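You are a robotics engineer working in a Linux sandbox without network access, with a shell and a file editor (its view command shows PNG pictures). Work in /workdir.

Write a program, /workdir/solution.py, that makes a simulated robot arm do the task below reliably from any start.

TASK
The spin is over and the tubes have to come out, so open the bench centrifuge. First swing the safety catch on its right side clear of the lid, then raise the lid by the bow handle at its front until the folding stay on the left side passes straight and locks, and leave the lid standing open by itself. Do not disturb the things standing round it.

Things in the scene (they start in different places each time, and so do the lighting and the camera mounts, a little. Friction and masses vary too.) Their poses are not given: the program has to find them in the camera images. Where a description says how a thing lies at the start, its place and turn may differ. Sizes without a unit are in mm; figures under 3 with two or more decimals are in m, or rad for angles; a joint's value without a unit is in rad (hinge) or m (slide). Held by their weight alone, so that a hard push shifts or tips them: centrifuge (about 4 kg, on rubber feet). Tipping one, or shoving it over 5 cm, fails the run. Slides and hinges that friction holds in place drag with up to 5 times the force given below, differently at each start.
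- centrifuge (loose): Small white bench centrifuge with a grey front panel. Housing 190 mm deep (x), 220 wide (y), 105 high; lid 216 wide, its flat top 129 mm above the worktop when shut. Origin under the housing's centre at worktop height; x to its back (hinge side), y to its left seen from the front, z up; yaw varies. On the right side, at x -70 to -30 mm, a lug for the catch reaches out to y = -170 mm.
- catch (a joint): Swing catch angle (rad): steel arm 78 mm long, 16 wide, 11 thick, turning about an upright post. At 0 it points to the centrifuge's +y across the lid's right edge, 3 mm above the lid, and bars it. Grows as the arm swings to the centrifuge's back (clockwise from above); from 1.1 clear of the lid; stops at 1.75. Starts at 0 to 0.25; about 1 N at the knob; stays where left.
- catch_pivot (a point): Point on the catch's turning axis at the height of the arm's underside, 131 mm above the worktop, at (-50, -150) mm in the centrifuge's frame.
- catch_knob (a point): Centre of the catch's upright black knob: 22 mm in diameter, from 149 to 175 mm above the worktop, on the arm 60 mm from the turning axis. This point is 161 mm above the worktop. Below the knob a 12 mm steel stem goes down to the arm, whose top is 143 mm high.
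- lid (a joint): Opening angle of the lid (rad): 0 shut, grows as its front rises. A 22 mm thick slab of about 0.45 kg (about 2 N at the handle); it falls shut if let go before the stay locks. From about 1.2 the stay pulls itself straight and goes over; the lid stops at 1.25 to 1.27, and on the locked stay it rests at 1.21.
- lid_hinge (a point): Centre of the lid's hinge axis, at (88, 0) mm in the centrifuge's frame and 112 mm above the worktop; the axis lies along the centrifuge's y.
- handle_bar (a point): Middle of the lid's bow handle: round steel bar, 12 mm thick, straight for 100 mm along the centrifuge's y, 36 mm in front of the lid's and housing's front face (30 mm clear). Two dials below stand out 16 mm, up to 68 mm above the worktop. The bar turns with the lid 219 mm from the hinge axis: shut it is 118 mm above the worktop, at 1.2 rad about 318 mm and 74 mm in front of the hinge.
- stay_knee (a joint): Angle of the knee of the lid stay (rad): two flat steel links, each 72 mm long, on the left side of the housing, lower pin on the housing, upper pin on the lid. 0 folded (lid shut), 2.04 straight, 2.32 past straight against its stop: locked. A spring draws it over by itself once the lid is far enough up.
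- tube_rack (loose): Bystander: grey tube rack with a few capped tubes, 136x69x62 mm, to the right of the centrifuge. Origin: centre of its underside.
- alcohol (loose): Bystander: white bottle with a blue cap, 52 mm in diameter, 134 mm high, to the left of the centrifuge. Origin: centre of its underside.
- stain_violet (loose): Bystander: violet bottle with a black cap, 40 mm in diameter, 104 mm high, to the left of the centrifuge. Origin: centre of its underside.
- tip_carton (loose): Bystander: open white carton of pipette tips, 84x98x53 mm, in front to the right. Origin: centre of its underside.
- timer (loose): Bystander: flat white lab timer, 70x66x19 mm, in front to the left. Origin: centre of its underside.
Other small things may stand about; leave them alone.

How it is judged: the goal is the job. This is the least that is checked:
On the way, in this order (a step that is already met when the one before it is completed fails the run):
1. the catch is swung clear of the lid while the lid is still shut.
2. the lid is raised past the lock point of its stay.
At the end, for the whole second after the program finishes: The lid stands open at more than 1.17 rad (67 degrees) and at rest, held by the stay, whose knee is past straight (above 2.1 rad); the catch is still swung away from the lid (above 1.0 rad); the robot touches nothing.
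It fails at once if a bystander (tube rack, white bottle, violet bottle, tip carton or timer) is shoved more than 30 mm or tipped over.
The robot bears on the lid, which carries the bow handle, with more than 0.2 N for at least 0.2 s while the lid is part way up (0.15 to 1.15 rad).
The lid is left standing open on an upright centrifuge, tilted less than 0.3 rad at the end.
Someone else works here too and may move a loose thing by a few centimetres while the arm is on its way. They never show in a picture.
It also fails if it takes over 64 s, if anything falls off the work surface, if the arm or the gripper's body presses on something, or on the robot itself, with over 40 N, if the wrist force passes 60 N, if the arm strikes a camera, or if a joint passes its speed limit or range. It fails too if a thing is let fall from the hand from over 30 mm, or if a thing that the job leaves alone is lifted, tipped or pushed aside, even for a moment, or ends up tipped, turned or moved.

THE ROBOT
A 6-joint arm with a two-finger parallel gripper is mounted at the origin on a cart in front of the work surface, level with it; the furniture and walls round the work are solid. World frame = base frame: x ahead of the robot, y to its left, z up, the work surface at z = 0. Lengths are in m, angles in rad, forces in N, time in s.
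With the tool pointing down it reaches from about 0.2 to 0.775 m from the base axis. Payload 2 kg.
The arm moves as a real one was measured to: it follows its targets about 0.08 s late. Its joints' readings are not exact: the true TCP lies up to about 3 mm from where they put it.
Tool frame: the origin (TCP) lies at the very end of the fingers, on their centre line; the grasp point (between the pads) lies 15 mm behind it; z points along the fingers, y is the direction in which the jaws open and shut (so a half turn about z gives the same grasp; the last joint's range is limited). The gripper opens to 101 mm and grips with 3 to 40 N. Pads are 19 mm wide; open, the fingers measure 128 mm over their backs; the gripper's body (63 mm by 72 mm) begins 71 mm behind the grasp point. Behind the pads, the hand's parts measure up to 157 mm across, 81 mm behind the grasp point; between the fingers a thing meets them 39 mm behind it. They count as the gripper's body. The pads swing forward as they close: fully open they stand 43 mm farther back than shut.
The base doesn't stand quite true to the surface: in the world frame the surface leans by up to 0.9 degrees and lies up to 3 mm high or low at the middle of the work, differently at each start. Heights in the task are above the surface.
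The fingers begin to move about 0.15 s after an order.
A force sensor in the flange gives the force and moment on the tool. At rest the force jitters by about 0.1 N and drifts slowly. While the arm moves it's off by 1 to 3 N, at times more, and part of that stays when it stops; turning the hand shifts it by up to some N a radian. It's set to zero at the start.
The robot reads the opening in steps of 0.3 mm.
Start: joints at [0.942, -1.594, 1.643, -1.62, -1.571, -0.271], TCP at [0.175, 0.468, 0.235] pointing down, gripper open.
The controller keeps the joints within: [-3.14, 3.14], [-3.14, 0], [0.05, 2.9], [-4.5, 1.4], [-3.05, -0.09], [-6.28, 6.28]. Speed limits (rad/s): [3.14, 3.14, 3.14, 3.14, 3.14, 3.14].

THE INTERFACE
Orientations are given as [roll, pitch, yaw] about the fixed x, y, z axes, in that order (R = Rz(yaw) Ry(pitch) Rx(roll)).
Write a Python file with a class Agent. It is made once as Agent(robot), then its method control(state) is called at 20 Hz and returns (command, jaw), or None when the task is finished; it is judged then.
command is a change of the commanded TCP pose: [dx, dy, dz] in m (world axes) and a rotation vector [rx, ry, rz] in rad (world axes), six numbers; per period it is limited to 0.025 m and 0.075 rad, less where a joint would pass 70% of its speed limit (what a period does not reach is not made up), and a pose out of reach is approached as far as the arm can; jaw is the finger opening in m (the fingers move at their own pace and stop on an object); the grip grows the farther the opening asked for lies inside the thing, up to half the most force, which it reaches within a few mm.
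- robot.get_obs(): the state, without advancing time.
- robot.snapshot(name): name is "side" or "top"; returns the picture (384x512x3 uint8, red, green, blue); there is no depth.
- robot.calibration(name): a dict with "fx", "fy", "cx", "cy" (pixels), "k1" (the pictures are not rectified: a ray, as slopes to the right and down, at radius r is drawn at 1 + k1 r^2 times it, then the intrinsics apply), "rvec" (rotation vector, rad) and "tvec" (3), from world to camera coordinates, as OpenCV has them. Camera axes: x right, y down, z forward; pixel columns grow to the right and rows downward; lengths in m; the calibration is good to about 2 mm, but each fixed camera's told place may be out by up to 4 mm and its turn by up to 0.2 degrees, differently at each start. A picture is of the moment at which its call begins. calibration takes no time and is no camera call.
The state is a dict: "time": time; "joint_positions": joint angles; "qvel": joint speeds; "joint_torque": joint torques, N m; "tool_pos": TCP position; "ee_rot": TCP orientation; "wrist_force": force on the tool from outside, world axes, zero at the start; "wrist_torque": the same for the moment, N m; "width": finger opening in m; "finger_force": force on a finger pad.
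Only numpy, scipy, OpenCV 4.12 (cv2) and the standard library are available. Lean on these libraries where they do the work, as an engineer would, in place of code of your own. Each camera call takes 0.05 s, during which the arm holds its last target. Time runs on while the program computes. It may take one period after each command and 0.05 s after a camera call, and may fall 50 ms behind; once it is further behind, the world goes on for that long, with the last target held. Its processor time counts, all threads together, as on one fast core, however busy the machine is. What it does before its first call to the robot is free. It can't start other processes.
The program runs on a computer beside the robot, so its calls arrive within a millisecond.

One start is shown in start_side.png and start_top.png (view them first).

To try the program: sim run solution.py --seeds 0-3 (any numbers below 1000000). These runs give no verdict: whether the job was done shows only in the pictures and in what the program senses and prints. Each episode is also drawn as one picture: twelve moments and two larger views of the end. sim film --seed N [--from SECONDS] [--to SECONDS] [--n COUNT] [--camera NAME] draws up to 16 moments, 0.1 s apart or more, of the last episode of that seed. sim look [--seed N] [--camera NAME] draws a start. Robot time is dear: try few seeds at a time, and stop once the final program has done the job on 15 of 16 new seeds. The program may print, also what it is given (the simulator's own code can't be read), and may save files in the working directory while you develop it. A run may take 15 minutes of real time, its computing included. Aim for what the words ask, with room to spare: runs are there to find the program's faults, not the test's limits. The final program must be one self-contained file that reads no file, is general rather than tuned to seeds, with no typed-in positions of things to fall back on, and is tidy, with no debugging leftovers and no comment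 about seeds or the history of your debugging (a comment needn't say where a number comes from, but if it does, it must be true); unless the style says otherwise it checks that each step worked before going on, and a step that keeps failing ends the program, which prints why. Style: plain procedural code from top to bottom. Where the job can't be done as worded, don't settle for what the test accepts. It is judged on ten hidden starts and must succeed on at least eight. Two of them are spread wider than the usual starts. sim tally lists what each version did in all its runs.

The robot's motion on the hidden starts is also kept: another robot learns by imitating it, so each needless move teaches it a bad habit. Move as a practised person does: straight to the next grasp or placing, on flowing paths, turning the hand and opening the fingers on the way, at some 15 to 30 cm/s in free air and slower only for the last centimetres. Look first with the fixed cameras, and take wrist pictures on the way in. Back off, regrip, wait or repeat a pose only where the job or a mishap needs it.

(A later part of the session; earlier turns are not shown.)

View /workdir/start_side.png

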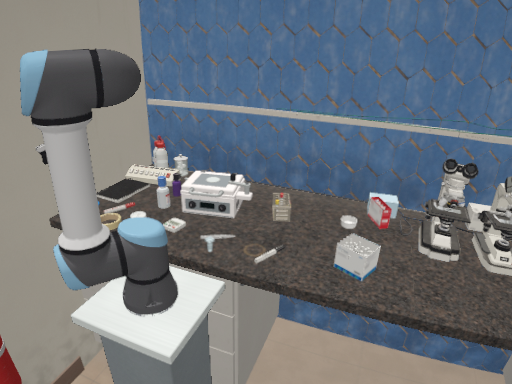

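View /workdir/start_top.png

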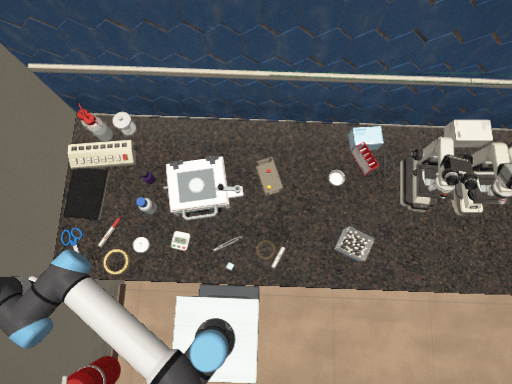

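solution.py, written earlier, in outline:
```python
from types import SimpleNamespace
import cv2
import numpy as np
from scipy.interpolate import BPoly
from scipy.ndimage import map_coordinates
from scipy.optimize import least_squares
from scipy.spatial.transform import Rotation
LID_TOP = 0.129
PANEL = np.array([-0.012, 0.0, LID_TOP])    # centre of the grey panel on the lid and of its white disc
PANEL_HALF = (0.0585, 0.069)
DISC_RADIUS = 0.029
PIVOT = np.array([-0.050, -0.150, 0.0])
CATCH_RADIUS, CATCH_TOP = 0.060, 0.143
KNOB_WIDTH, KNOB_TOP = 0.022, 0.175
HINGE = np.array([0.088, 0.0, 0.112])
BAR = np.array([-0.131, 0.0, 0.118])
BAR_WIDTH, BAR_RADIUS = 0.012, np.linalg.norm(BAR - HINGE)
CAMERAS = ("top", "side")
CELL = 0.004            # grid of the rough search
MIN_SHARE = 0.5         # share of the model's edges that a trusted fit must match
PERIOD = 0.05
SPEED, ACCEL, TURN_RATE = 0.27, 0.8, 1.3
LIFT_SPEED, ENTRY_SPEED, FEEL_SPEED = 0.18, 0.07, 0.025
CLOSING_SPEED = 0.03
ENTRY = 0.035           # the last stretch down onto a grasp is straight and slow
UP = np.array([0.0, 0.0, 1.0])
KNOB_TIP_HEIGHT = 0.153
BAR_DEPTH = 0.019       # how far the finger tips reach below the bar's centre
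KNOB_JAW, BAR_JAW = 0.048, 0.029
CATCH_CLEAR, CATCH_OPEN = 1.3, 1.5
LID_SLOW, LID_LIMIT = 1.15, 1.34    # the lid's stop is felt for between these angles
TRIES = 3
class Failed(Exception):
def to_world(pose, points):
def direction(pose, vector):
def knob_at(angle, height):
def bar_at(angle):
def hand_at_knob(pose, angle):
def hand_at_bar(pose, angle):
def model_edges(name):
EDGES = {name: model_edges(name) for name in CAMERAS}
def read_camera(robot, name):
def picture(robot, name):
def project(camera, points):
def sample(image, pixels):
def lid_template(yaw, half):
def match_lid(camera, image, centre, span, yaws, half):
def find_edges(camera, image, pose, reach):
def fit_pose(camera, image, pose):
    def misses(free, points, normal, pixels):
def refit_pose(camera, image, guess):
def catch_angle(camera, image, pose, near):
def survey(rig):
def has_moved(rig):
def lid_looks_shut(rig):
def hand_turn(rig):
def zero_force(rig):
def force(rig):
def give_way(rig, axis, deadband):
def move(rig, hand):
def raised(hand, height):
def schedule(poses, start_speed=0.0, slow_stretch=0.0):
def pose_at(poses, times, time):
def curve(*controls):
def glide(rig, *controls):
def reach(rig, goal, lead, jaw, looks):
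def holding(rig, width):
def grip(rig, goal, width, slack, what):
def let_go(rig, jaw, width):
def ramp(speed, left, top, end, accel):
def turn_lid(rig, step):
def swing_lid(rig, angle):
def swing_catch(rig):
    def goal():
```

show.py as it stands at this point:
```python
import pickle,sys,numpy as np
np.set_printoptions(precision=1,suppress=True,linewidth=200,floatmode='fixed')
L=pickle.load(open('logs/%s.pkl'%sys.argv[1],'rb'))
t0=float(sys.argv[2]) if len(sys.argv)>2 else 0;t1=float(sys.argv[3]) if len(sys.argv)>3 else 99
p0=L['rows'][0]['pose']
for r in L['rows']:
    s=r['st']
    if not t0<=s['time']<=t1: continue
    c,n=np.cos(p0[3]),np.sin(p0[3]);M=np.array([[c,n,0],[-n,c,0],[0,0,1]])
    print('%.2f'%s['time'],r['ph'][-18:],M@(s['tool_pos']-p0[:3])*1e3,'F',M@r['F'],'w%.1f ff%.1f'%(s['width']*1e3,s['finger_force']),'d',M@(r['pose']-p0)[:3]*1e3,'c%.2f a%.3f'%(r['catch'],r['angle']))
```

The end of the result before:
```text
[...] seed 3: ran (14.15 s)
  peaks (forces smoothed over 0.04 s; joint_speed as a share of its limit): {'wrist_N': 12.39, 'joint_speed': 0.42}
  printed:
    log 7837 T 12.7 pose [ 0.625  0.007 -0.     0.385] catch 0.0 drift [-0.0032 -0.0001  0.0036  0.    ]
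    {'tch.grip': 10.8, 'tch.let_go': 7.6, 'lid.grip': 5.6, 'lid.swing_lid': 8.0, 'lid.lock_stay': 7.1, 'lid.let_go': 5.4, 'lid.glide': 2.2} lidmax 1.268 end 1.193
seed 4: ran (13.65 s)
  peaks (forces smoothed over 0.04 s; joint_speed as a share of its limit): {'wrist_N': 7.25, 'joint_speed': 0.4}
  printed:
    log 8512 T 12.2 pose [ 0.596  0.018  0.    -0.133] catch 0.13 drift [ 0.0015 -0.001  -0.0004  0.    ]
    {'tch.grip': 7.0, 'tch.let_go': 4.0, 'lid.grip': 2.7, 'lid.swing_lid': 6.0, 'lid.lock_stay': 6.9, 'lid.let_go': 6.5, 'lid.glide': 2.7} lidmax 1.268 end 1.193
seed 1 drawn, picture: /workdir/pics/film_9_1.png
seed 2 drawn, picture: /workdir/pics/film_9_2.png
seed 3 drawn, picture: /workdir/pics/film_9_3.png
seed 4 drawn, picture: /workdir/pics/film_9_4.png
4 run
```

```bash
cd /workdir; python3 show.py 6118 2.3; cat > ends.py <<'E'
import pickle,sys,cv2,numpy as np
from solution import *
T=[]
for k in sys.argv[1:]:
    L=pickle.load(open('logs/%s.pkl'%k,'rb'))
    cam=read_camera(SimpleNamespace(calibration=L['cal'].get),'side')
    u,v=project(cam,L['rows'][-1]['pose'][:3]+[0,0,.19]).astype(int)
    im=[p for p in L['pics'] if p[1]=='side'][-1][2]
    o=cv2.resize(im[v-60:v+60,u-55:u+55,::-1],None,fx=4,fy=4,interpolation=cv2.INTER_CUBIC);cv2.putText(o,k,(5,20),0,.7,(0,255,255),2);T.append(o)
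while len(T)%4:T.append(T[0]*0)
cv2.imwrite('a.png',np.vstack([np.hstack(T[i:i+4]) for i in range(0,len(T),4)]))
E
python3 ends.py 7410 6118 7837 8512
```

View /workdir/a.png

```text
2.30 swing_catch/reach [-141.8   19.3  242.8] F [-0.5 -0.8  0.2] w48.0 ff0.0 d [0.0 0.0 0.0] c0.11 a0.000
2.35 swing_catch/reach [-132.7    9.3  242.0] F [-1.4 -0.1  0.2] w48.0 ff0.0 d [0.0 0.0 0.0] c0.11 a0.000
2.45 swing_catch/reach [-119.4   -5.9  240.1] F [-5.4  2.8  0.3] w48.0 ff0.0 d [0.0 0.0 0.0] c0.11 a0.000
2.50 swing_catch/reach [-109.5  -16.3  239.1] F [-2.1 -0.7  0.4] w48.0 ff0.0 d [0.0 0.0 0.0] c0.11 a0.000
2.55 swing_catch/reach [-98.2 -28.9 236.7] F [-1.9 -2.2  0.9] w48.0 ff0.0 d [0.0 0.0 0.0] c0.11 a0.000
2.60 swing_catch/reach [-88.3 -40.1 233.9] F [-0.9 -1.5  0.7] w48.0 ff0.0 d [0.0 0.0 0.0] c0.11 a0.000
2.65 swing_catch/reach [-79.3 -50.2 230.8] F [-1.7 -0.6 -0.2] w48.0 ff0.0 d [0.0 0.0 0.0] c0.11 a0.000
2.70 swing_catch/reach [-70.6 -59.9 226.9] F [-1.9 -1.8  0.5] w48.0 ff0.0 d [0.0 0.0 0.0] c0.11 a0.000
2.75 swing_catch/reach [-62.5 -68.9 222.1] F [-1.5 -0.4 -0.5] w48.0 ff0.0 d [0.0 0.0 0.0] c0.11 a0.000
2.80 swing_catch/reach [-55.7 -76.6 216.3] F [-1.7 -2.0 -1.0] w48.0 ff0.0 d [0.0 0.0 0.0] c0.11 a0.000
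2.90 swing_catch/reach [-48.4 -85.1 206.4] F [-3.4  0.4  2.3] w48.0 ff0.0 d [0.0 0.0 0.0] c0.11 a0.000
2.95 swing_catch/reach [-45.2 -88.0 199.4] F [-0.9 -2.4  0.5] w48.0 ff0.0 d [0.0 0.0 0.0] c0.11 a0.000
3.00 swing_catch/reach [-44.1 -89.7 191.5] F [-1.0 -2.1 -0.4] w48.0 ff0.0 d [0.0 0.0 0.0] c0.11 a0.000
3.05 swing_catch/reach [-43.8 -90.3 186.3] F [-1.5 -2.1  0.0] w48.0 ff0.0 d [0.0 0.0 0.0] c0.11 a0.000
3.10 swing_catch/reach [-43.6 -90.4 182.4] F [-1.4 -1.0 -0.1] w48.0 ff0.0 d [0.0 0.0 0.0] c0.11 a0.000
3.15 swing_catch/reach [-43.5 -90.4 178.9] F [-0.8 -1.2  0.9] w48.0 ff0.0 d [0.0 0.0 0.0] c0.11 a0.000
3.20 swing_catch/reach [-43.4 -90.4 175.5] F [-1.9 -1.5  0.7] w48.0 ff0.0 d [0.0 0.0 0.0] c0.11 a0.000
3.25 swing_catch/reach [-43.4 -90.4 172.0] F [-1.7 -1.6  0.5] w48.0 ff0.0 d [0.0 0.0 0.0] c0.11 a0.000
3.30 swing_catch/reach [-43.4 -90.4 168.5] F [-1.3 -1.8  0.7] w48.0 ff0.0 d [0.0 0.0 0.0] c0.11 a0.000
3.35 swing_catch/reach [-43.4 -90.4 165.0] F [-0.8 -1.6  0.8] w48.0 ff0.0 d [0.0 0.0 0.0] c0.11 a0.000
3.40 swing_catch/reach [-43.4 -90.4 161.5] F [-1.4 -1.1  0.4] w48.0 ff0.0 d [0.0 0.0 0.0] c0.11 a0.000
3.45 swing_catch/reach [-43.4 -90.4 158.1] F [-2.1 -0.8  0.0] w48.0 ff0.0 d [0.0 0.0 0.0] c0.11 a0.000
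3.50 swing_catch/grip [-43.5 -90.3 155.4] F [0.0 0.0 0.0] w48.0 ff0.0 d [0.0 0.0 0.0] c0.11 a0.000
3.55 swing_catch/grip [-43.5 -90.3 153.8] F [0.0 0.0 0.0] w48.0 ff0.0 d [0.0 0.0 0.0] c0.11 a0.000
3.60 swing_catch/grip [-43.5 -90.3 153.1] F [0.0 0.0 0.0] w48.0 ff0.0 d [0.0 0.0 0.0] c0.11 a0.000
3.65 swing_catch/grip [-43.5 -90.3 153.0] F [0.0 0.0 0.0] w48.0 ff0.0 d [0.0 0.0 0.0] c0.11 a0.000
3.70 swing_catch/grip [-43.4 -90.4 153.0] F [-0.1  0.1  0.1] w42.9 ff0.0 d [0.0 0.0 0.0] c0.11 a0.000
3.75 swing_catch/grip [-43.4 -90.4 153.0] F [-0.1  0.1  0.3] w36.6 ff0.0 d [0.0 0.0 0.0] c0.11 a0.000
3.80 swing_catch/grip [-43.4 -90.8 153.1] F [-1.9 -4.6  4.2] w32.9 ff2.4 d [-0.0 -0.2  0.1] c0.11 a0.000
3.85 swing_catch/grip [-43.4 -91.4 153.3] F [-3.2 -6.6  4.9] w31.2 ff3.7 d [-0.1 -0.6  0.3] c0.11 a0.000
3.90 swing_catch/grip [-43.4 -91.9 153.5] F [-3.8 -9.0  5.3] w29.8 ff4.8 d [-0.1 -1.1  0.5] c0.11 a0.000
3.95 swing_catch/grip [-43.5 -92.5 153.7] F [ -4.2 -10.4   5.9] w28.4 ff5.6 d [-0.2 -1.7  0.7] c0.11 a0.000
4.00 swing_catch/grip [-43.6 -93.1 154.0] F [ -4.3 -11.1   5.7] w27.0 ff6.1 d [-0.3 -2.4  1.0] c0.11 a0.000
4.05 swing_catch/grip [-43.7 -93.4 154.1] F [-3.0 -9.1  3.8] w27.0 ff4.8 d [-0.3 -2.9  1.1] c0.11 a0.000
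4.10 swing_catch/grip [-43.7 -93.7 154.2] F [-2.2 -6.5  2.5] w26.7 ff3.4 d [-0.4 -3.3  1.1] c0.11 a0.000
4.15 swing_catch/grip [-43.7 -93.9 154.2] F [-1.9 -4.1  2.0] w26.7 ff2.3 d [-0.4 -3.5  1.1] c0.11 a0.000
4.20 swing_catch/grip [-43.7 -94.0 154.3] F [-1.5 -2.7  2.0] w26.7 ff1.5 d [-0.4 -3.6  1.1] c0.11 a0.000
4.25 swing_catch/grip [-43.8 -94.1 154.3] F [-1.1 -1.6  1.8] w26.7 ff1.0 d [-0.4 -3.7  1.1] c0.11 a0.000
4.30 swing_catch/grip [-43.8 -94.2 154.3] F [-0.4 -1.3  1.4] w26.7 ff0.8 d [-0.4 -3.7  1.1] c0.11 a0.000
4.35 swing_catch/grip [-43.8 -94.6 154.3] F [-1.6 -3.9  3.2] w25.3 ff2.2 d [-0.4 -3.9  1.2] c0.11 a0.000
4.40 swing_catch/grip [-43.8 -95.1 154.5] F [-2.3 -6.5  4.6] w23.9 ff3.7 d [-0.5 -4.3  1.3] c0.11 a0.000
4.45 swing_catch/grip [-43.8 -95.6 154.6] F [-3.3 -8.5  5.7] w22.4 ff4.9 d [-0.5 -4.7  1.5] c0.11 a0.000
4.50 swing_catch/grip [-43.9 -96.0 154.8] F [-3.8 -7.8  6.0] w21.3 ff11.3 d [-0.6 -5.2  1.8] c0.11 a0.000
4.55 swing_catch/grip [-43.9 -96.1 155.0] F [-2.9 -6.1  4.8] w21.0 ff17.4 d [-0.6 -5.5  2.0] c0.11 a0.000
4.60 swing_catch/grip [-44.0 -96.3 155.1] F [-2.0 -4.1  3.2] w21.0 ff17.2 d [-0.6 -5.7  2.0] c0.11 a0.000
4.65 swing_catch/grip [-44.0 -96.4 155.1] F [-1.0 -2.7  1.8] w21.0 ff17.2 d [-0.6 -5.9  2.0] c0.11 a0.000
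4.70 swing_catch [-44.0 -96.4 155.2] F [-0.9 -1.7  1.6] w21.0 ff17.3 d [-0.7 -5.9  2.0] c0.12 a0.000
4.75 swing_catch [-44.0 -96.5 155.2] F [-1.3 -0.9  1.4] w21.0 ff17.3 d [-0.7 -5.9  2.0] c0.14 a0.000
4.80 swing_catch [-43.7 -96.5 155.1] F [-2.3 -0.6  1.7] w21.0 ff17.4 d [-0.7 -5.9  2.0] c0.18 a0.000
4.85 swing_catch [-42.7 -96.6 155.2] F [-2.6 -0.8  1.1] w21.0 ff17.3 d [-0.7 -5.9  2.0] c0.22 a0.000
4.90 swing_catch [-41.1 -96.9 155.1] F [-3.2 -1.9  1.0] w21.0 ff17.3 d [-0.7 -6.0  2.0] c0.28 a0.000
4.95 swing_catch [-38.8 -97.5 155.1] F [-3.5 -2.0  0.2] w21.0 ff17.3 d [-0.7 -6.1  2.0] c0.34 a0.000
5.00 swing_catch [-35.9 -98.3 155.1] F [-4.2 -2.5 -1.2] w21.0 ff17.3 d [-0.8 -6.2  2.0] c0.41 a0.000
5.05 swing_catch [-32.5 -99.5 155.1] F [-4.6 -3.0  0.7] w21.0 ff17.3 d [-0.9 -6.4  2.0] c0.47 a0.000
5.10 swing_catch [ -29.0 -100.9  155.1] F [-3.1 -3.7  0.1] w21.0 ff17.4 d [-1.0 -6.6  2.0] c0.54 a0.000
5.15 swing_catch [ -25.5 -102.7  155.1] F [-4.6 -3.6  1.3] w21.0 ff17.4 d [-1.1 -6.8  2.0] c0.60 a0.000
5.20 swing_catch [ -22.2 -104.6  155.1] F [-4.2 -2.6  0.6] w21.0 ff17.4 d [-1.3 -7.0  2.0] c0.67 a0.000
5.25 swing_catch [ -19.0 -106.8  155.1] F [-3.5 -1.7  1.8] w21.0 ff17.4 d [-1.4 -7.1  2.0] c0.73 a0.000
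5.30 swing_catch [ -15.9 -109.1  155.1] F [-4.6 -1.7  1.1] w21.0 ff17.4 d [-1.5 -7.2  2.0] c0.80 a0.000
5.35 swing_catch [ -13.0 -111.7  155.1] F [-4.7 -1.7  1.6] w21.0 ff17.4 d [-1.7 -7.4  2.0] c0.86 a0.000
5.40 swing_catch [ -10.2 -114.4  155.1] F [-4.7 -0.7  2.1] w21.0 ff17.4 d [-1.8 -7.5  2.0] c0.93 a0.000
5.45 swing_catch [  -7.7 -117.3  155.1] F [-4.4 -2.2  1.4] w21.0 ff17.4 d [-2.0 -7.6  2.0] c0.99 a0.000
5.50 swing_catch [  -5.3 -120.3  155.1] F [-5.5 -1.8  1.6] w21.0 ff17.4 d [-2.2 -7.7  2.0] c1.06 a0.000
5.55 swing_catch [  -3.1 -123.6  155.0] F [-4.7 -1.2  1.9] w21.0 ff17.4 d [-2.4 -7.8  2.0] c1.12 a0.000
5.60 swing_catch [  -1.2 -126.9  155.0] F [-4.0  0.2  1.9] w21.0 ff17.3 d [-2.6 -7.9  2.0] c1.19 a0.000
5.65 swing_catch [   0.5 -130.4  155.1] F [-3.8 -0.2  0.8] w21.0 ff17.3 d [-2.7 -7.9  2.0] c1.25 a0.000
5.70 swing_catch [   2.1 -133.9  155.1] F [-2.9 -0.4  2.0] w21.0 ff17.4 d [-2.8 -8.0  2.0] c1.32 a0.000
5.75 swing_catch [   3.4 -137.6  155.0] F [-3.4 -0.8  1.5] w21.0 ff17.4 d [-2.9 -8.0  2.0] c1.38 a0.000
5.80 swing_catch [   4.4 -141.3  155.0] F [-3.6 -0.4  1.3] w21.0 ff17.4 d [-3.1 -8.0  2.0] c1.44 a0.000
5.85 swing_catch [   5.2 -145.0  155.0] F [-4.3 -1.1  1.7] w21.0 ff17.4 d [-3.3 -8.0  2.0] c1.47 a0.000
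5.90 swing_catch [   5.7 -148.4  155.0] F [-4.0 -0.7  1.8] w21.0 ff17.3 d [-3.4 -8.0  2.0] c1.50 a0.000
5.95 swing_catch/let_go [   6.0 -151.1  155.0] F [-3.9 -0.1  0.8] w21.0 ff17.3 d [-3.4 -8.0  2.0] c1.50 a0.000
6.00 swing_catch/let_go [   6.1 -152.9  155.0] F [-3.1 -0.3  1.0] w21.0 ff17.3 d [-3.4 -8.0  2.0] c1.50 a0.000
6.05 swing_catch/let_go [   6.1 -153.7  155.0] F [-3.6  0.2  1.3] w21.0 ff17.3 d [-3.4 -8.0  2.0] c1.50 a0.000
6.10 swing_catch/let_go [   6.1 -153.9  155.0] F [-2.9  0.5  0.7] w21.0 ff17.3 d [-3.4 -8.0  2.0] c1.50 a0.000
6.15 raise_lid/reach [   6.3 -153.9  155.0] F [ 0.3  1.4 -0.4] w25.8 ff0.0 d [-3.4 -8.0  2.0] c1.50 a0.000
6.20 raise_lid/reach [   6.4 -153.7  155.0] F [ 0.6  0.9 -0.8] w32.4 ff0.0 d [-3.4 -8.0  2.0] c1.50 a0.000
6.25 raise_lid/reach [   6.3 -152.9  155.4] F [ 0.5 -0.3 -0.8] w38.6 ff0.0 d [-3.4 -8.0  2.0] c1.50 a0.000
6.30 raise_lid/reach [   6.2 -151.0  156.2] F [ 1.2 -0.9 -1.2] w44.9 ff0.0 d [-3.4 -8.0  2.0] c1.50 a0.000
6.35 raise_lid/reach [   5.9 -147.5  157.8] F [-0.0  0.2 -1.1] w48.0 ff0.0 d [-3.4 -8.0  2.0] c1.50 a0.000
6.40 raise_lid/reach [   5.0 -142.2  160.1] F [ 0.2 -1.2 -1.2] w48.0 ff0.0 d [-3.4 -8.0  2.0] c1.50 a0.000
6.45 raise_lid/reach [   3.2 -135.1  163.2] F [ 1.2 -0.6 -0.5] w48.0 ff0.0 d [-3.4 -8.0  2.0] c1.50 a0.000
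6.50 raise_lid/reach [   0.0 -126.4  166.7] F [ 1.2 -1.2 -0.7] w48.0 ff0.0 d [-3.4 -8.0  2.0] c1.50 a0.000
6.55 raise_lid/reach [  -4.9 -116.4  170.6] F [ 2.1 -0.1 -1.3] w48.0 ff0.0 d [-3.4 -8.0  2.0] c1.50 a0.000
6.60 raise_lid/reach [ -11.4 -105.8  174.4] F [ 0.5 -1.2 -0.9] w48.0 ff0.0 d [-3.4 -8.0  2.0] c1.50 a0.000
6.65 raise_lid/reach [-19.1 -95.4 177.8] F [ 0.6 -0.5 -1.9] w48.0 ff0.0 d [-3.4 -8.0  2.0] c1.50 a0.000
6.70 raise_lid/reach [-27.7 -85.4 180.6] F [ 1.4  1.3 -1.6] w42.9 ff0.0 d [-3.4 -8.0  2.0] c1.50 a0.000
6.75 raise_lid/reach [-37.0 -75.9 182.7] F [ 1.9  1.2 -0.5] w36.6 ff0.0 d [-3.4 -8.0  2.0] c1.50 a0.000
6.80 raise_lid/reach [-46.9 -66.8 184.2] F [ 2.3  1.5 -0.7] w30.4 ff0.0 d [-3.4 -8.0  2.0] c1.50 a0.000
6.85 raise_lid/reach [-57.2 -58.2 185.0] F [1.4 0.7 0.4] w29.0 ff0.0 d [-3.4 -8.0  2.0] c1.50 a0.000
6.90 raise_lid/reach [-67.8 -49.9 185.0] F [0.1 0.1 0.2] w29.0 ff0.0 d [-3.4 -8.0  2.0] c1.50 a0.000
6.95 raise_lid/reach [-78.7 -42.0 184.2] F [0.9 0.7 0.5] w29.0 ff0.0 d [-3.4 -8.0  2.0] c1.50 a0.000
7.00 raise_lid/reach [-89.6 -34.5 182.2] F [1.5 0.2 0.2] w29.0 ff0.0 d [-3.4 -8.0  2.0] c1.50 a0.000
7.05 raise_lid/reach [-100.4  -27.5  179.0] F [-0.1  1.4  0.2] w29.0 ff0.0 d [-3.4 -8.0  2.0] c1.50 a0.000
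7.10 raise_lid/reach [-110.3  -21.4  174.5] F [-0.4  1.4  0.7] w29.0 ff0.0 d [-3.4 -8.0  2.0] c1.50 a0.000
7.20 raise_lid/reach [-122.3  -14.4  165.8] F [ 1.4 -0.6  2.7] w29.0 ff0.0 d [-3.4 -8.0  2.0] c1.50 a0.000
7.25 raise_lid/reach [-127.2  -11.6  157.9] F [-0.9  0.5  0.9] w29.0 ff0.0 d [-3.4 -8.0  2.0] c1.50 a0.000
7.30 raise_lid/reach [-131.8   -9.3  148.5] F [-0.3  1.0 -0.7] w29.0 ff0.0 d [-3.4 -8.0  2.0] c1.50 a0.000
7.35 raise_lid/reach [-133.9   -8.3  141.3] F [-1.2  1.3 -1.3] w29.0 ff0.0 d [-3.4 -8.0  2.0] c1.50 a0.000
7.40 raise_lid/reach [-134.5   -8.0  136.0] F [-0.3  0.7 -0.8] w29.0 ff0.0 d [-3.4 -8.0  2.0] c1.50 a0.000
7.45 raise_lid/reach [-134.5   -8.0  131.9] F [ 0.1  0.3 -0.6] w29.0 ff0.0 d [-3.4 -8.0  2.0] c1.50 a0.000
7.50 raise_lid/reach [-134.5   -8.0  128.3] F [ 0.3  0.5 -0.4] w29.0 ff0.0 d [-3.4 -8.0  2.0] c1.50 a0.000
7.55 raise_lid/reach [-134.4   -8.0  124.8] F [0.2 0.3 0.2] w29.0 ff0.0 d [-3.4 -8.0  2.0] c1.50 a0.000
7.60 raise_lid/reach [-134.4   -8.0  121.3] F [0.5 0.4 0.3] w29.0 ff0.0 d [-3.4 -8.0  2.0] c1.50 a0.000
7.65 raise_lid/reach [-134.4   -8.0  117.8] F [ 0.0  0.1 -0.3] w29.0 ff0.0 d [-3.4 -8.0  2.0] c1.50 a0.000
7.70 raise_lid/reach [-134.4   -8.0  114.3] F [ 0.3  0.8 -0.7] w29.0 ff0.0 d [-3.4 -8.0  2.0] c1.50 a0.000
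7.75 raise_lid/reach [-134.4   -8.0  110.8] F [ 0.2  0.6 -0.8] w29.0 ff0.0 d [-3.4 -8.0  2.0] c1.50 a0.000
7.80 raise_lid/reach [-134.4   -8.0  107.3] F [-0.2  0.6 -0.2] w29.0 ff0.0 d [-3.4 -8.0  2.0] c1.50 a0.000
7.85 raise_lid/reach [-134.5   -8.0  104.3] F [-0.4  0.0 -0.9] w29.0 ff0.0 d [-3.4 -8.0  2.0] c1.50 a0.000
7.90 raise_lid/grip [-134.5   -8.0  102.2] F [0.0 0.0 0.0] w29.0 ff0.0 d [-3.4 -8.0  2.0] c1.50 a0.000
7.95 raise_lid/grip [-134.6   -8.0  101.3] F [0.0 0.0 0.0] w29.0 ff0.0 d [-3.4 -8.0  2.0] c1.50 a0.000
8.00 raise_lid/grip [-134.5   -8.0  101.0] F [0.0 0.0 0.0] w29.0 ff0.0 d [-3.4 -8.0  2.0] c1.50 a0.000
8.05 raise_lid/grip [-134.5   -8.0  101.0] F [0.0 0.0 0.0] w29.0 ff0.0 d [-3.4 -8.0  2.0] c1.50 a0.000
8.10 raise_lid/grip [-134.4   -8.0  101.0] F [ 0.1 -0.1  0.2] w23.9 ff0.0 d [-3.4 -8.0  2.0] c1.50 a0.000
8.15 raise_lid/grip [-134.4   -8.0  101.0] F [0.2 0.2 0.0] w18.5 ff0.0 d [-3.4 -8.0  2.0] c1.50 a0.000
8.20 raise_lid/grip [-134.4   -8.0  101.0] F [0.1 0.2 0.2] w16.5 ff0.0 d [-3.4 -8.0  2.0] c1.50 a0.000
8.25 raise_lid/grip [-134.4   -8.0  101.0] F [-0.2  0.1  0.1] w15.1 ff0.0 d [-3.4 -8.0  2.0] c1.50 a0.000
8.30 raise_lid/grip [-134.4   -8.0  101.0] F [-0.1  0.2  0.2] w13.6 ff0.0 d [-3.4 -8.0  2.0] c1.50 a0.000
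8.35 raise_lid/grip [-134.4   -8.0  101.0] F [0.1 0.2 0.3] w11.9 ff0.1 d [-3.4 -8.0  2.0] c1.50 a0.000
8.40 swing_lid/turn_lid [-134.4   -8.0  101.1] F [-0.9  0.3  2.0] w11.4 ff11.1 d [-3.4 -8.0  2.0] c1.50 a0.006
8.45 swing_lid/turn_lid [-134.5   -8.0  101.2] F [ 0.2  0.0 -0.1] w10.8 ff17.2 d [-3.4 -8.0  2.0] c1.50 a0.017
8.50 swing_lid/turn_lid [-134.5   -8.0  101.9] F [ 2.0 -0.4 -3.4] w10.8 ff17.4 d [-3.4 -8.0  2.0] c1.50 a0.034
8.55 swing_lid/turn_lid [-134.4   -8.0  103.7] F [ 1.8 -0.1 -4.2] w10.8 ff17.4 d [-3.4 -8.0  2.0] c1.50 a0.057
8.60 swing_lid/turn_lid [-134.3   -8.1  106.9] F [ 2.0 -0.4 -4.8] w10.8 ff17.3 d [-3.4 -8.0  2.0] c1.50 a0.086
8.65 swing_lid/turn_lid [-134.1   -8.1  111.3] F [ 1.6 -1.0 -4.6] w10.8 ff17.3 d [-3.4 -8.0  2.0] c1.50 a0.120
8.70 swing_lid/turn_lid [-133.6   -8.1  117.0] F [ 1.0 -1.2 -5.3] w10.8 ff17.4 d [-3.4 -8.0  2.0] c1.50 a0.160
8.75 swing_lid/turn_lid [-132.8   -8.2  124.0] F [ 1.1 -1.5 -6.0] w10.8 ff17.4 d [-3.4 -8.0  2.0] c1.50 a0.201
8.80 swing_lid/turn_lid [-131.6   -8.2  132.1] F [-0.6 -2.3 -3.5] w10.8 ff17.4 d [-3.4 -8.0  2.0] c1.50 a0.242
8.85 swing_lid/turn_lid [-130.0   -8.3  140.9] F [-2.6 -2.7 -3.4] w10.8 ff17.4 d [-3.4 -8.0  2.0] c1.50 a0.283
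8.90 swing_lid/turn_lid [-128.0   -8.4  149.9] F [-2.1 -2.7 -3.4] w10.8 ff17.4 d [-3.4 -8.0  2.0] c1.50 a0.324
8.95 swing_lid/turn_lid [-125.6   -8.4  158.8] F [-3.5 -3.7 -4.0] w10.8 ff17.3 d [-3.4 -8.0  2.0] c1.50 a0.365
9.00 swing_lid/turn_lid [-122.9   -8.5  167.6] F [-4.3 -4.4 -3.2] w10.8 ff17.3 d [-3.4 -8.0  2.0] c1.50 a0.406
9.05 swing_lid/turn_lid [-119.8   -8.6  176.3] F [-3.0 -5.2 -2.5] w10.8 ff17.3 d [-3.4 -8.0  2.0] c1.50 a0.447
9.10 swing_lid/turn_lid [-116.3   -8.6  184.9] F [-3.6 -5.4 -2.6] w10.8 ff17.3 d [-3.4 -8.0  2.0] c1.50 a0.488
9.15 swing_lid/turn_lid [-112.6   -8.7  193.3] F [-2.6 -6.4 -3.1] w10.8 ff17.3 d [-3.4 -8.0  2.0] c1.50 a0.529
9.20 swing_lid/turn_lid [-108.5   -8.8  201.6] F [-3.7 -5.3 -3.6] w10.8 ff17.3 d [-3.4 -8.0  2.0] c1.50 a0.571
9.25 swing_lid/turn_lid [-104.0   -8.8  209.7] F [-3.8 -5.8 -2.3] w10.8 ff17.2 d [-3.4 -8.0  2.0] c1.50 a0.612
9.30 swing_lid/turn_lid [-99.3  -8.9 217.6] F [-4.0 -7.1 -1.7] w10.8 ff17.2 d [-3.4 -8.0  2.0] c1.50 a0.653
9.35 swing_lid/turn_lid [-94.2  -8.9 225.3] F [-3.9 -6.7 -0.2] w10.8 ff17.2 d [-3.4 -8.0  2.0] c1.50 a0.694
9.40 swing_lid/turn_lid [-88.9  -9.0 232.8] F [-4.8 -7.3 -0.3] w10.8 ff17.1 d [-3.5 -8.0  2.1] c1.50 a0.735
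9.45 swing_lid/turn_lid [-83.2  -9.1 240.1] F [-4.6 -8.0 -0.2] w10.8 ff17.1 d [-3.5 -8.0  2.1] c1.50 a0.776
9.50 swing_lid/turn_lid [-77.3  -9.1 247.2] F [-4.7 -9.3 -1.2] w10.8 ff17.1 d [-3.5 -8.0  2.1] c1.50 a0.817
9.55 swing_lid/turn_lid [-71.1  -9.2 254.0] F [-4.2 -8.5 -0.8] w10.8 ff17.1 d [-3.5 -8.0  2.1] c1.50 a0.858
9.60 swing_lid/turn_lid [-64.6  -9.2 260.5] F [ -4.2 -10.3  -0.6] w10.8 ff17.1 d [-3.5 -8.0  2.1] c1.50 a0.899
9.65 swing_lid/turn_lid [-57.9  -9.3 266.8] F [ -3.6 -10.3   1.0] w10.8 ff17.1 d [-3.5 -8.0  2.1] c1.50 a0.940
9.70 swing_lid/turn_lid [-50.9  -9.3 272.7] F [ -3.7 -10.3   1.2] w10.8 ff17.0 d [-3.5 -8.0  2.1] c1.50 a0.981
9.75 swing_lid/turn_lid [-43.7  -9.4 278.5] F [ -4.3 -10.4   0.9] w10.8 ff17.0 d [-3.5 -8.0  2.2] c1.50 a1.020
9.80 swing_lid/turn_lid [-36.3  -9.4 283.8] F [ -4.1 -10.9   0.9] w10.8 ff17.0 d [-3.6 -8.0  2.2] c1.50 a1.053
9.85 swing_lid/turn_lid [-29.0  -9.5 288.7] F [ -3.6 -10.2   1.4] w10.8 ff17.0 d [-3.6 -8.0  2.2] c1.50 a1.080
9.90 swing_lid/turn_lid [-22.3  -9.5 292.8] F [ -2.6 -10.5   0.8] w10.8 ff17.4 d [-3.6 -8.0  2.2] c1.50 a1.103
9.95 swing_lid/turn_lid [-16.5  -9.5 296.1] F [ -3.6 -10.3   1.5] w10.8 ff17.4 d [-3.6 -8.0  2.2] c1.50 a1.121
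10.00 swing_lid/turn_lid [-11.5  -9.5 298.7] F [-3.4 -9.8  1.9] w10.8 ff17.4 d [-3.6 -8.0  2.2] c1.50 a1.134
10.05 swing_lid/turn_lid [ -7.6  -9.5 300.7] F [-2.5 -9.8  2.1] w10.8 ff17.4 d [-3.6 -8.0  2.3] c1.50 a1.142
10.10 swing_lid/turn_lid [ -4.5  -9.6 302.2] F [ -2.6 -10.4   0.8] w10.8 ff17.4 d [-3.6 -8.0  2.3] c1.50 a1.148
10.15 swing_lid/turn_lid [ -2.3  -9.5 303.2] F [ -2.4 -10.3  -0.5] w10.8 ff17.4 d [-3.6 -8.0  2.3] c1.50 a1.154
10.20 lock_stay/turn_lid [ -0.8  -9.5 304.0] F [ -2.7 -10.4   0.2] w10.8 ff17.5 d [-3.6 -8.0  2.3] c1.50 a1.159
10.25 lock_stay/turn_lid [  0.4  -9.5 304.5] F [ -2.5 -10.9  -0.3] w10.8 ff17.4 d [-3.6 -8.0  2.3] c1.50 a1.165
10.30 lock_stay/turn_lid [  1.6  -9.5 305.1] F [ -2.0 -10.2  -0.5] w10.8 ff17.4 d [-3.6 -8.0  2.3] c1.50 a1.171
10.35 lock_stay/turn_lid [  2.7  -9.6 305.6] F [ -2.7 -10.0  -0.2] w10.8 ff17.4 d [-3.6 -8.0  2.3] c1.50 a1.176
10.40 lock_stay/turn_lid [  3.9  -9.6 306.1] F [ -3.3 -10.3   0.5] w10.8 ff17.4 d [-3.6 -8.0  2.3] c1.50 a1.182
10.45 lock_stay/turn_lid [  5.0  -9.6 306.6] F [ -2.4 -10.1  -0.5] w10.8 ff17.3 d [-3.6 -8.0  2.3] c1.50 a1.188
10.50 lock_stay/turn_lid [  6.2  -9.6 307.1] F [ -2.7 -10.3  -0.4] w10.8 ff17.3 d [-3.6 -8.0  2.3] c1.50 a1.193
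10.55 lock_stay/turn_lid [  7.4  -9.6 307.5] F [ -2.1 -10.0  -0.8] w10.5 ff17.5 d [-3.6 -8.0  2.3] c1.50 a1.199
10.60 lock_stay/turn_lid [  8.6  -9.6 308.0] F [ -2.2 -10.1  -0.5] w10.5 ff17.5 d [-3.6 -8.0  2.3] c1.50 a1.205
10.65 lock_stay/turn_lid [  9.7  -9.6 308.4] F [-1.8 -9.8 -0.3] w10.5 ff17.5 d [-3.6 -8.0  2.3] c1.50 a1.211
10.70 lock_stay/turn_lid [ 10.9  -9.6 308.9] F [-1.5 -9.1 -0.3] w10.5 ff17.5 d [-3.6 -8.0  2.3] c1.50 a1.216
10.75 lock_stay/turn_lid [ 12.1  -9.6 309.3] F [ -1.5 -10.0  -1.0] w10.5 ff17.4 d [-3.6 -8.0  2.3] c1.50 a1.222
10.80 lock_stay/turn_lid [ 13.3  -9.6 309.8] F [ -2.0 -10.2  -0.1] w10.5 ff17.4 d [-3.6 -8.0  2.3] c1.50 a1.228
10.85 lock_stay/turn_lid [ 14.5  -9.6 310.2] F [ -1.8 -10.6  -0.9] w10.5 ff17.5 d [-3.6 -8.0  2.3] c1.50 a1.233
10.90 lock_stay/turn_lid [ 15.7  -9.6 310.6] F [ -1.5 -10.3   0.0] w10.5 ff17.6 d [-3.6 -8.0  2.3] c1.50 a1.239
10.95 lock_stay/turn_lid [ 16.9  -9.6 311.0] F [ -1.1 -10.4  -1.1] w10.5 ff17.5 d [-3.6 -8.0  2.3] c1.50 a1.245
11.00 lock_stay/turn_lid [ 18.1  -9.6 311.5] F [ -1.0 -10.3  -0.9] w10.5 ff17.5 d [-3.6 -8.0  2.3] c1.50 a1.251
11.05 lock_stay/turn_lid [ 19.3  -9.6 311.9] F [-0.3 -9.8 -0.5] w10.5 ff17.6 d [-3.6 -8.0  2.3] c1.50 a1.256
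11.10 lock_stay/turn_lid [ 20.4  -9.5 312.2] F [-4.3 -9.2 -2.0] w10.5 ff18.0 d [-3.6 -8.0  2.3] c1.50 a1.251
11.15 lock_stay/turn_lid [ 21.3  -9.5 312.4] F [-3.6 -8.7 -1.2] w10.5 ff18.1 d [-3.6 -8.0  2.3] c1.50 a1.245
11.20 lock_stay/turn_lid [ 21.2  -9.5 312.4] F [-3.3 -8.8  0.1] w10.5 ff18.1 d [-3.6 -8.0  2.3] c1.50 a1.239
11.25 lock_stay/turn_lid [ 20.3  -9.5 312.0] F [-3.3 -9.4 -0.9] w10.5 ff18.1 d [-3.6 -8.0  2.3] c1.50 a1.233
11.30 lock_stay/turn_lid [ 19.2  -9.5 311.7] F [-2.3 -9.5 -0.7] w10.5 ff18.0 d [-3.6 -8.0  2.3] c1.50 a1.228
11.35 lock_stay/turn_lid [ 18.0  -9.5 311.3] F [ -2.0 -10.1  -1.3] w10.5 ff18.0 d [-3.6 -8.0  2.3] c1.50 a1.222
11.40 lock_stay/turn_lid [ 16.8  -9.5 311.0] F [ -1.6 -10.0  -0.7] w10.5 ff18.0 d [-3.6 -8.0  2.3] c1.50 a1.216
11.45 lock_stay/turn_lid [ 15.7  -9.5 310.6] F [ -1.6 -10.1  -0.8] w10.5 ff18.1 d [-3.6 -8.0  2.3] c1.50 a1.211
11.50 lock_stay/turn_lid [ 14.5  -9.5 310.2] F [ -1.3 -10.3  -0.8] w10.5 ff18.1 d [-3.6 -8.0  2.3] c1.50 a1.205
11.55 lock_stay/turn_lid [ 13.3  -9.5 309.8] F [-1.2 -9.9 -0.1] w10.5 ff18.1 d [-3.6 -8.0  2.3] c1.50 a1.199
11.60 lock_stay/turn_lid [ 12.3  -9.6 309.4] F [ 0.2 -9.9  0.4] w10.5 ff18.2 d [-3.6 -8.0  2.3] c1.50 a1.193
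11.65 raise_lid/let_go [ 11.3  -9.6 309.1] F [  1.9 -10.4   1.4] w10.5 ff18.3 d [-3.6 -8.0  2.3] c1.50 a1.193
11.70 raise_lid/let_go [ 10.4  -9.6 308.8] F [  3.0 -10.1   1.8] w10.5 ff18.4 d [-3.6 -8.0  2.3] c1.50 a1.193
11.75 raise_lid/let_go [ 10.0  -9.6 308.8] F [ 4.1 -9.9  2.5] w10.5 ff18.4 d [-3.6 -8.0  2.3] c1.50 a1.193
11.80 raise_lid/let_go [  9.9  -9.6 308.7] F [ 4.0 -9.7  2.6] w10.5 ff18.4 d [-3.6 -8.0  2.3] c1.50 a1.193
11.85 raise_lid/glide [  9.7  -8.9 308.5] F [ 1.3 -0.7  0.2] w15.6 ff0.6 d [-3.6 -8.0  2.3] c1.50 a1.193
11.90 raise_lid/glide [  9.3  -8.3 308.3] F [-0.0  0.1 -0.4] w21.9 ff0.0 d [-3.6 -8.0  2.3] c1.50 a1.193
11.95 raise_lid/glide [  9.2  -8.1 309.0] F [ 0.3  0.1 -0.4] w28.1 ff0.0 d [-3.6 -8.0  2.3] c1.50 a1.193
12.00 raise_lid/glide [  9.1  -8.0 311.0] F [ 0.4 -0.2 -1.4] w29.0 ff0.0 d [-3.6 -8.0  2.3] c1.50 a1.193
12.05 raise_lid/glide [  8.8  -8.0 314.9] F [ 0.3  0.1 -2.0] w29.0 ff0.0 d [-3.6 -8.0  2.3] c1.50 a1.193
12.10 raise_lid/glide [  8.1  -8.0 320.8] F [ 0.1  0.7 -2.4] w29.0 ff0.0 d [-3.6 -8.0  2.3] c1.50 a1.193
12.15 raise_lid/glide [  6.5  -8.0 328.6] F [ 1.1  1.1 -2.0] w29.0 ff0.0 d [-3.6 -8.0  2.3] c1.50 a1.193
12.20 raise_lid/glide [  3.5  -8.1 337.7] F [ 1.5 -0.6 -1.1] w29.0 ff0.0 d [-3.6 -8.0  2.3] c1.50 a1.193
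12.25 raise_lid/glide [ -1.0  -8.1 347.0] F [ 1.5 -0.1 -0.6] w29.0 ff0.0 d [-3.6 -8.0  2.3] c1.50 a1.193
12.30 raise_lid/glide [ -6.2  -8.1 354.9] F [0.3 0.2 0.4] w29.0 ff0.0 d [-3.6 -8.0  2.3] c1.50 a1.193
12.35 raise_lid/glide [-11.3  -8.1 360.7] F [-0.2  0.4  0.4] w29.0 ff0.0 d [-3.6 -8.0  2.3] c1.50 a1.193
12.40 raise_lid/glide [-15.5  -8.0 364.7] F [-0.7  0.6  0.3] w29.0 ff0.0 d [-3.6 -8.0  2.3] c1.50 a1.193
12.45  [-18.5  -8.0 367.0] F [-0.5  0.4 -0.1] w29.0 ff0.0 d [-3.6 -8.0  2.3] c1.50 a1.193
```

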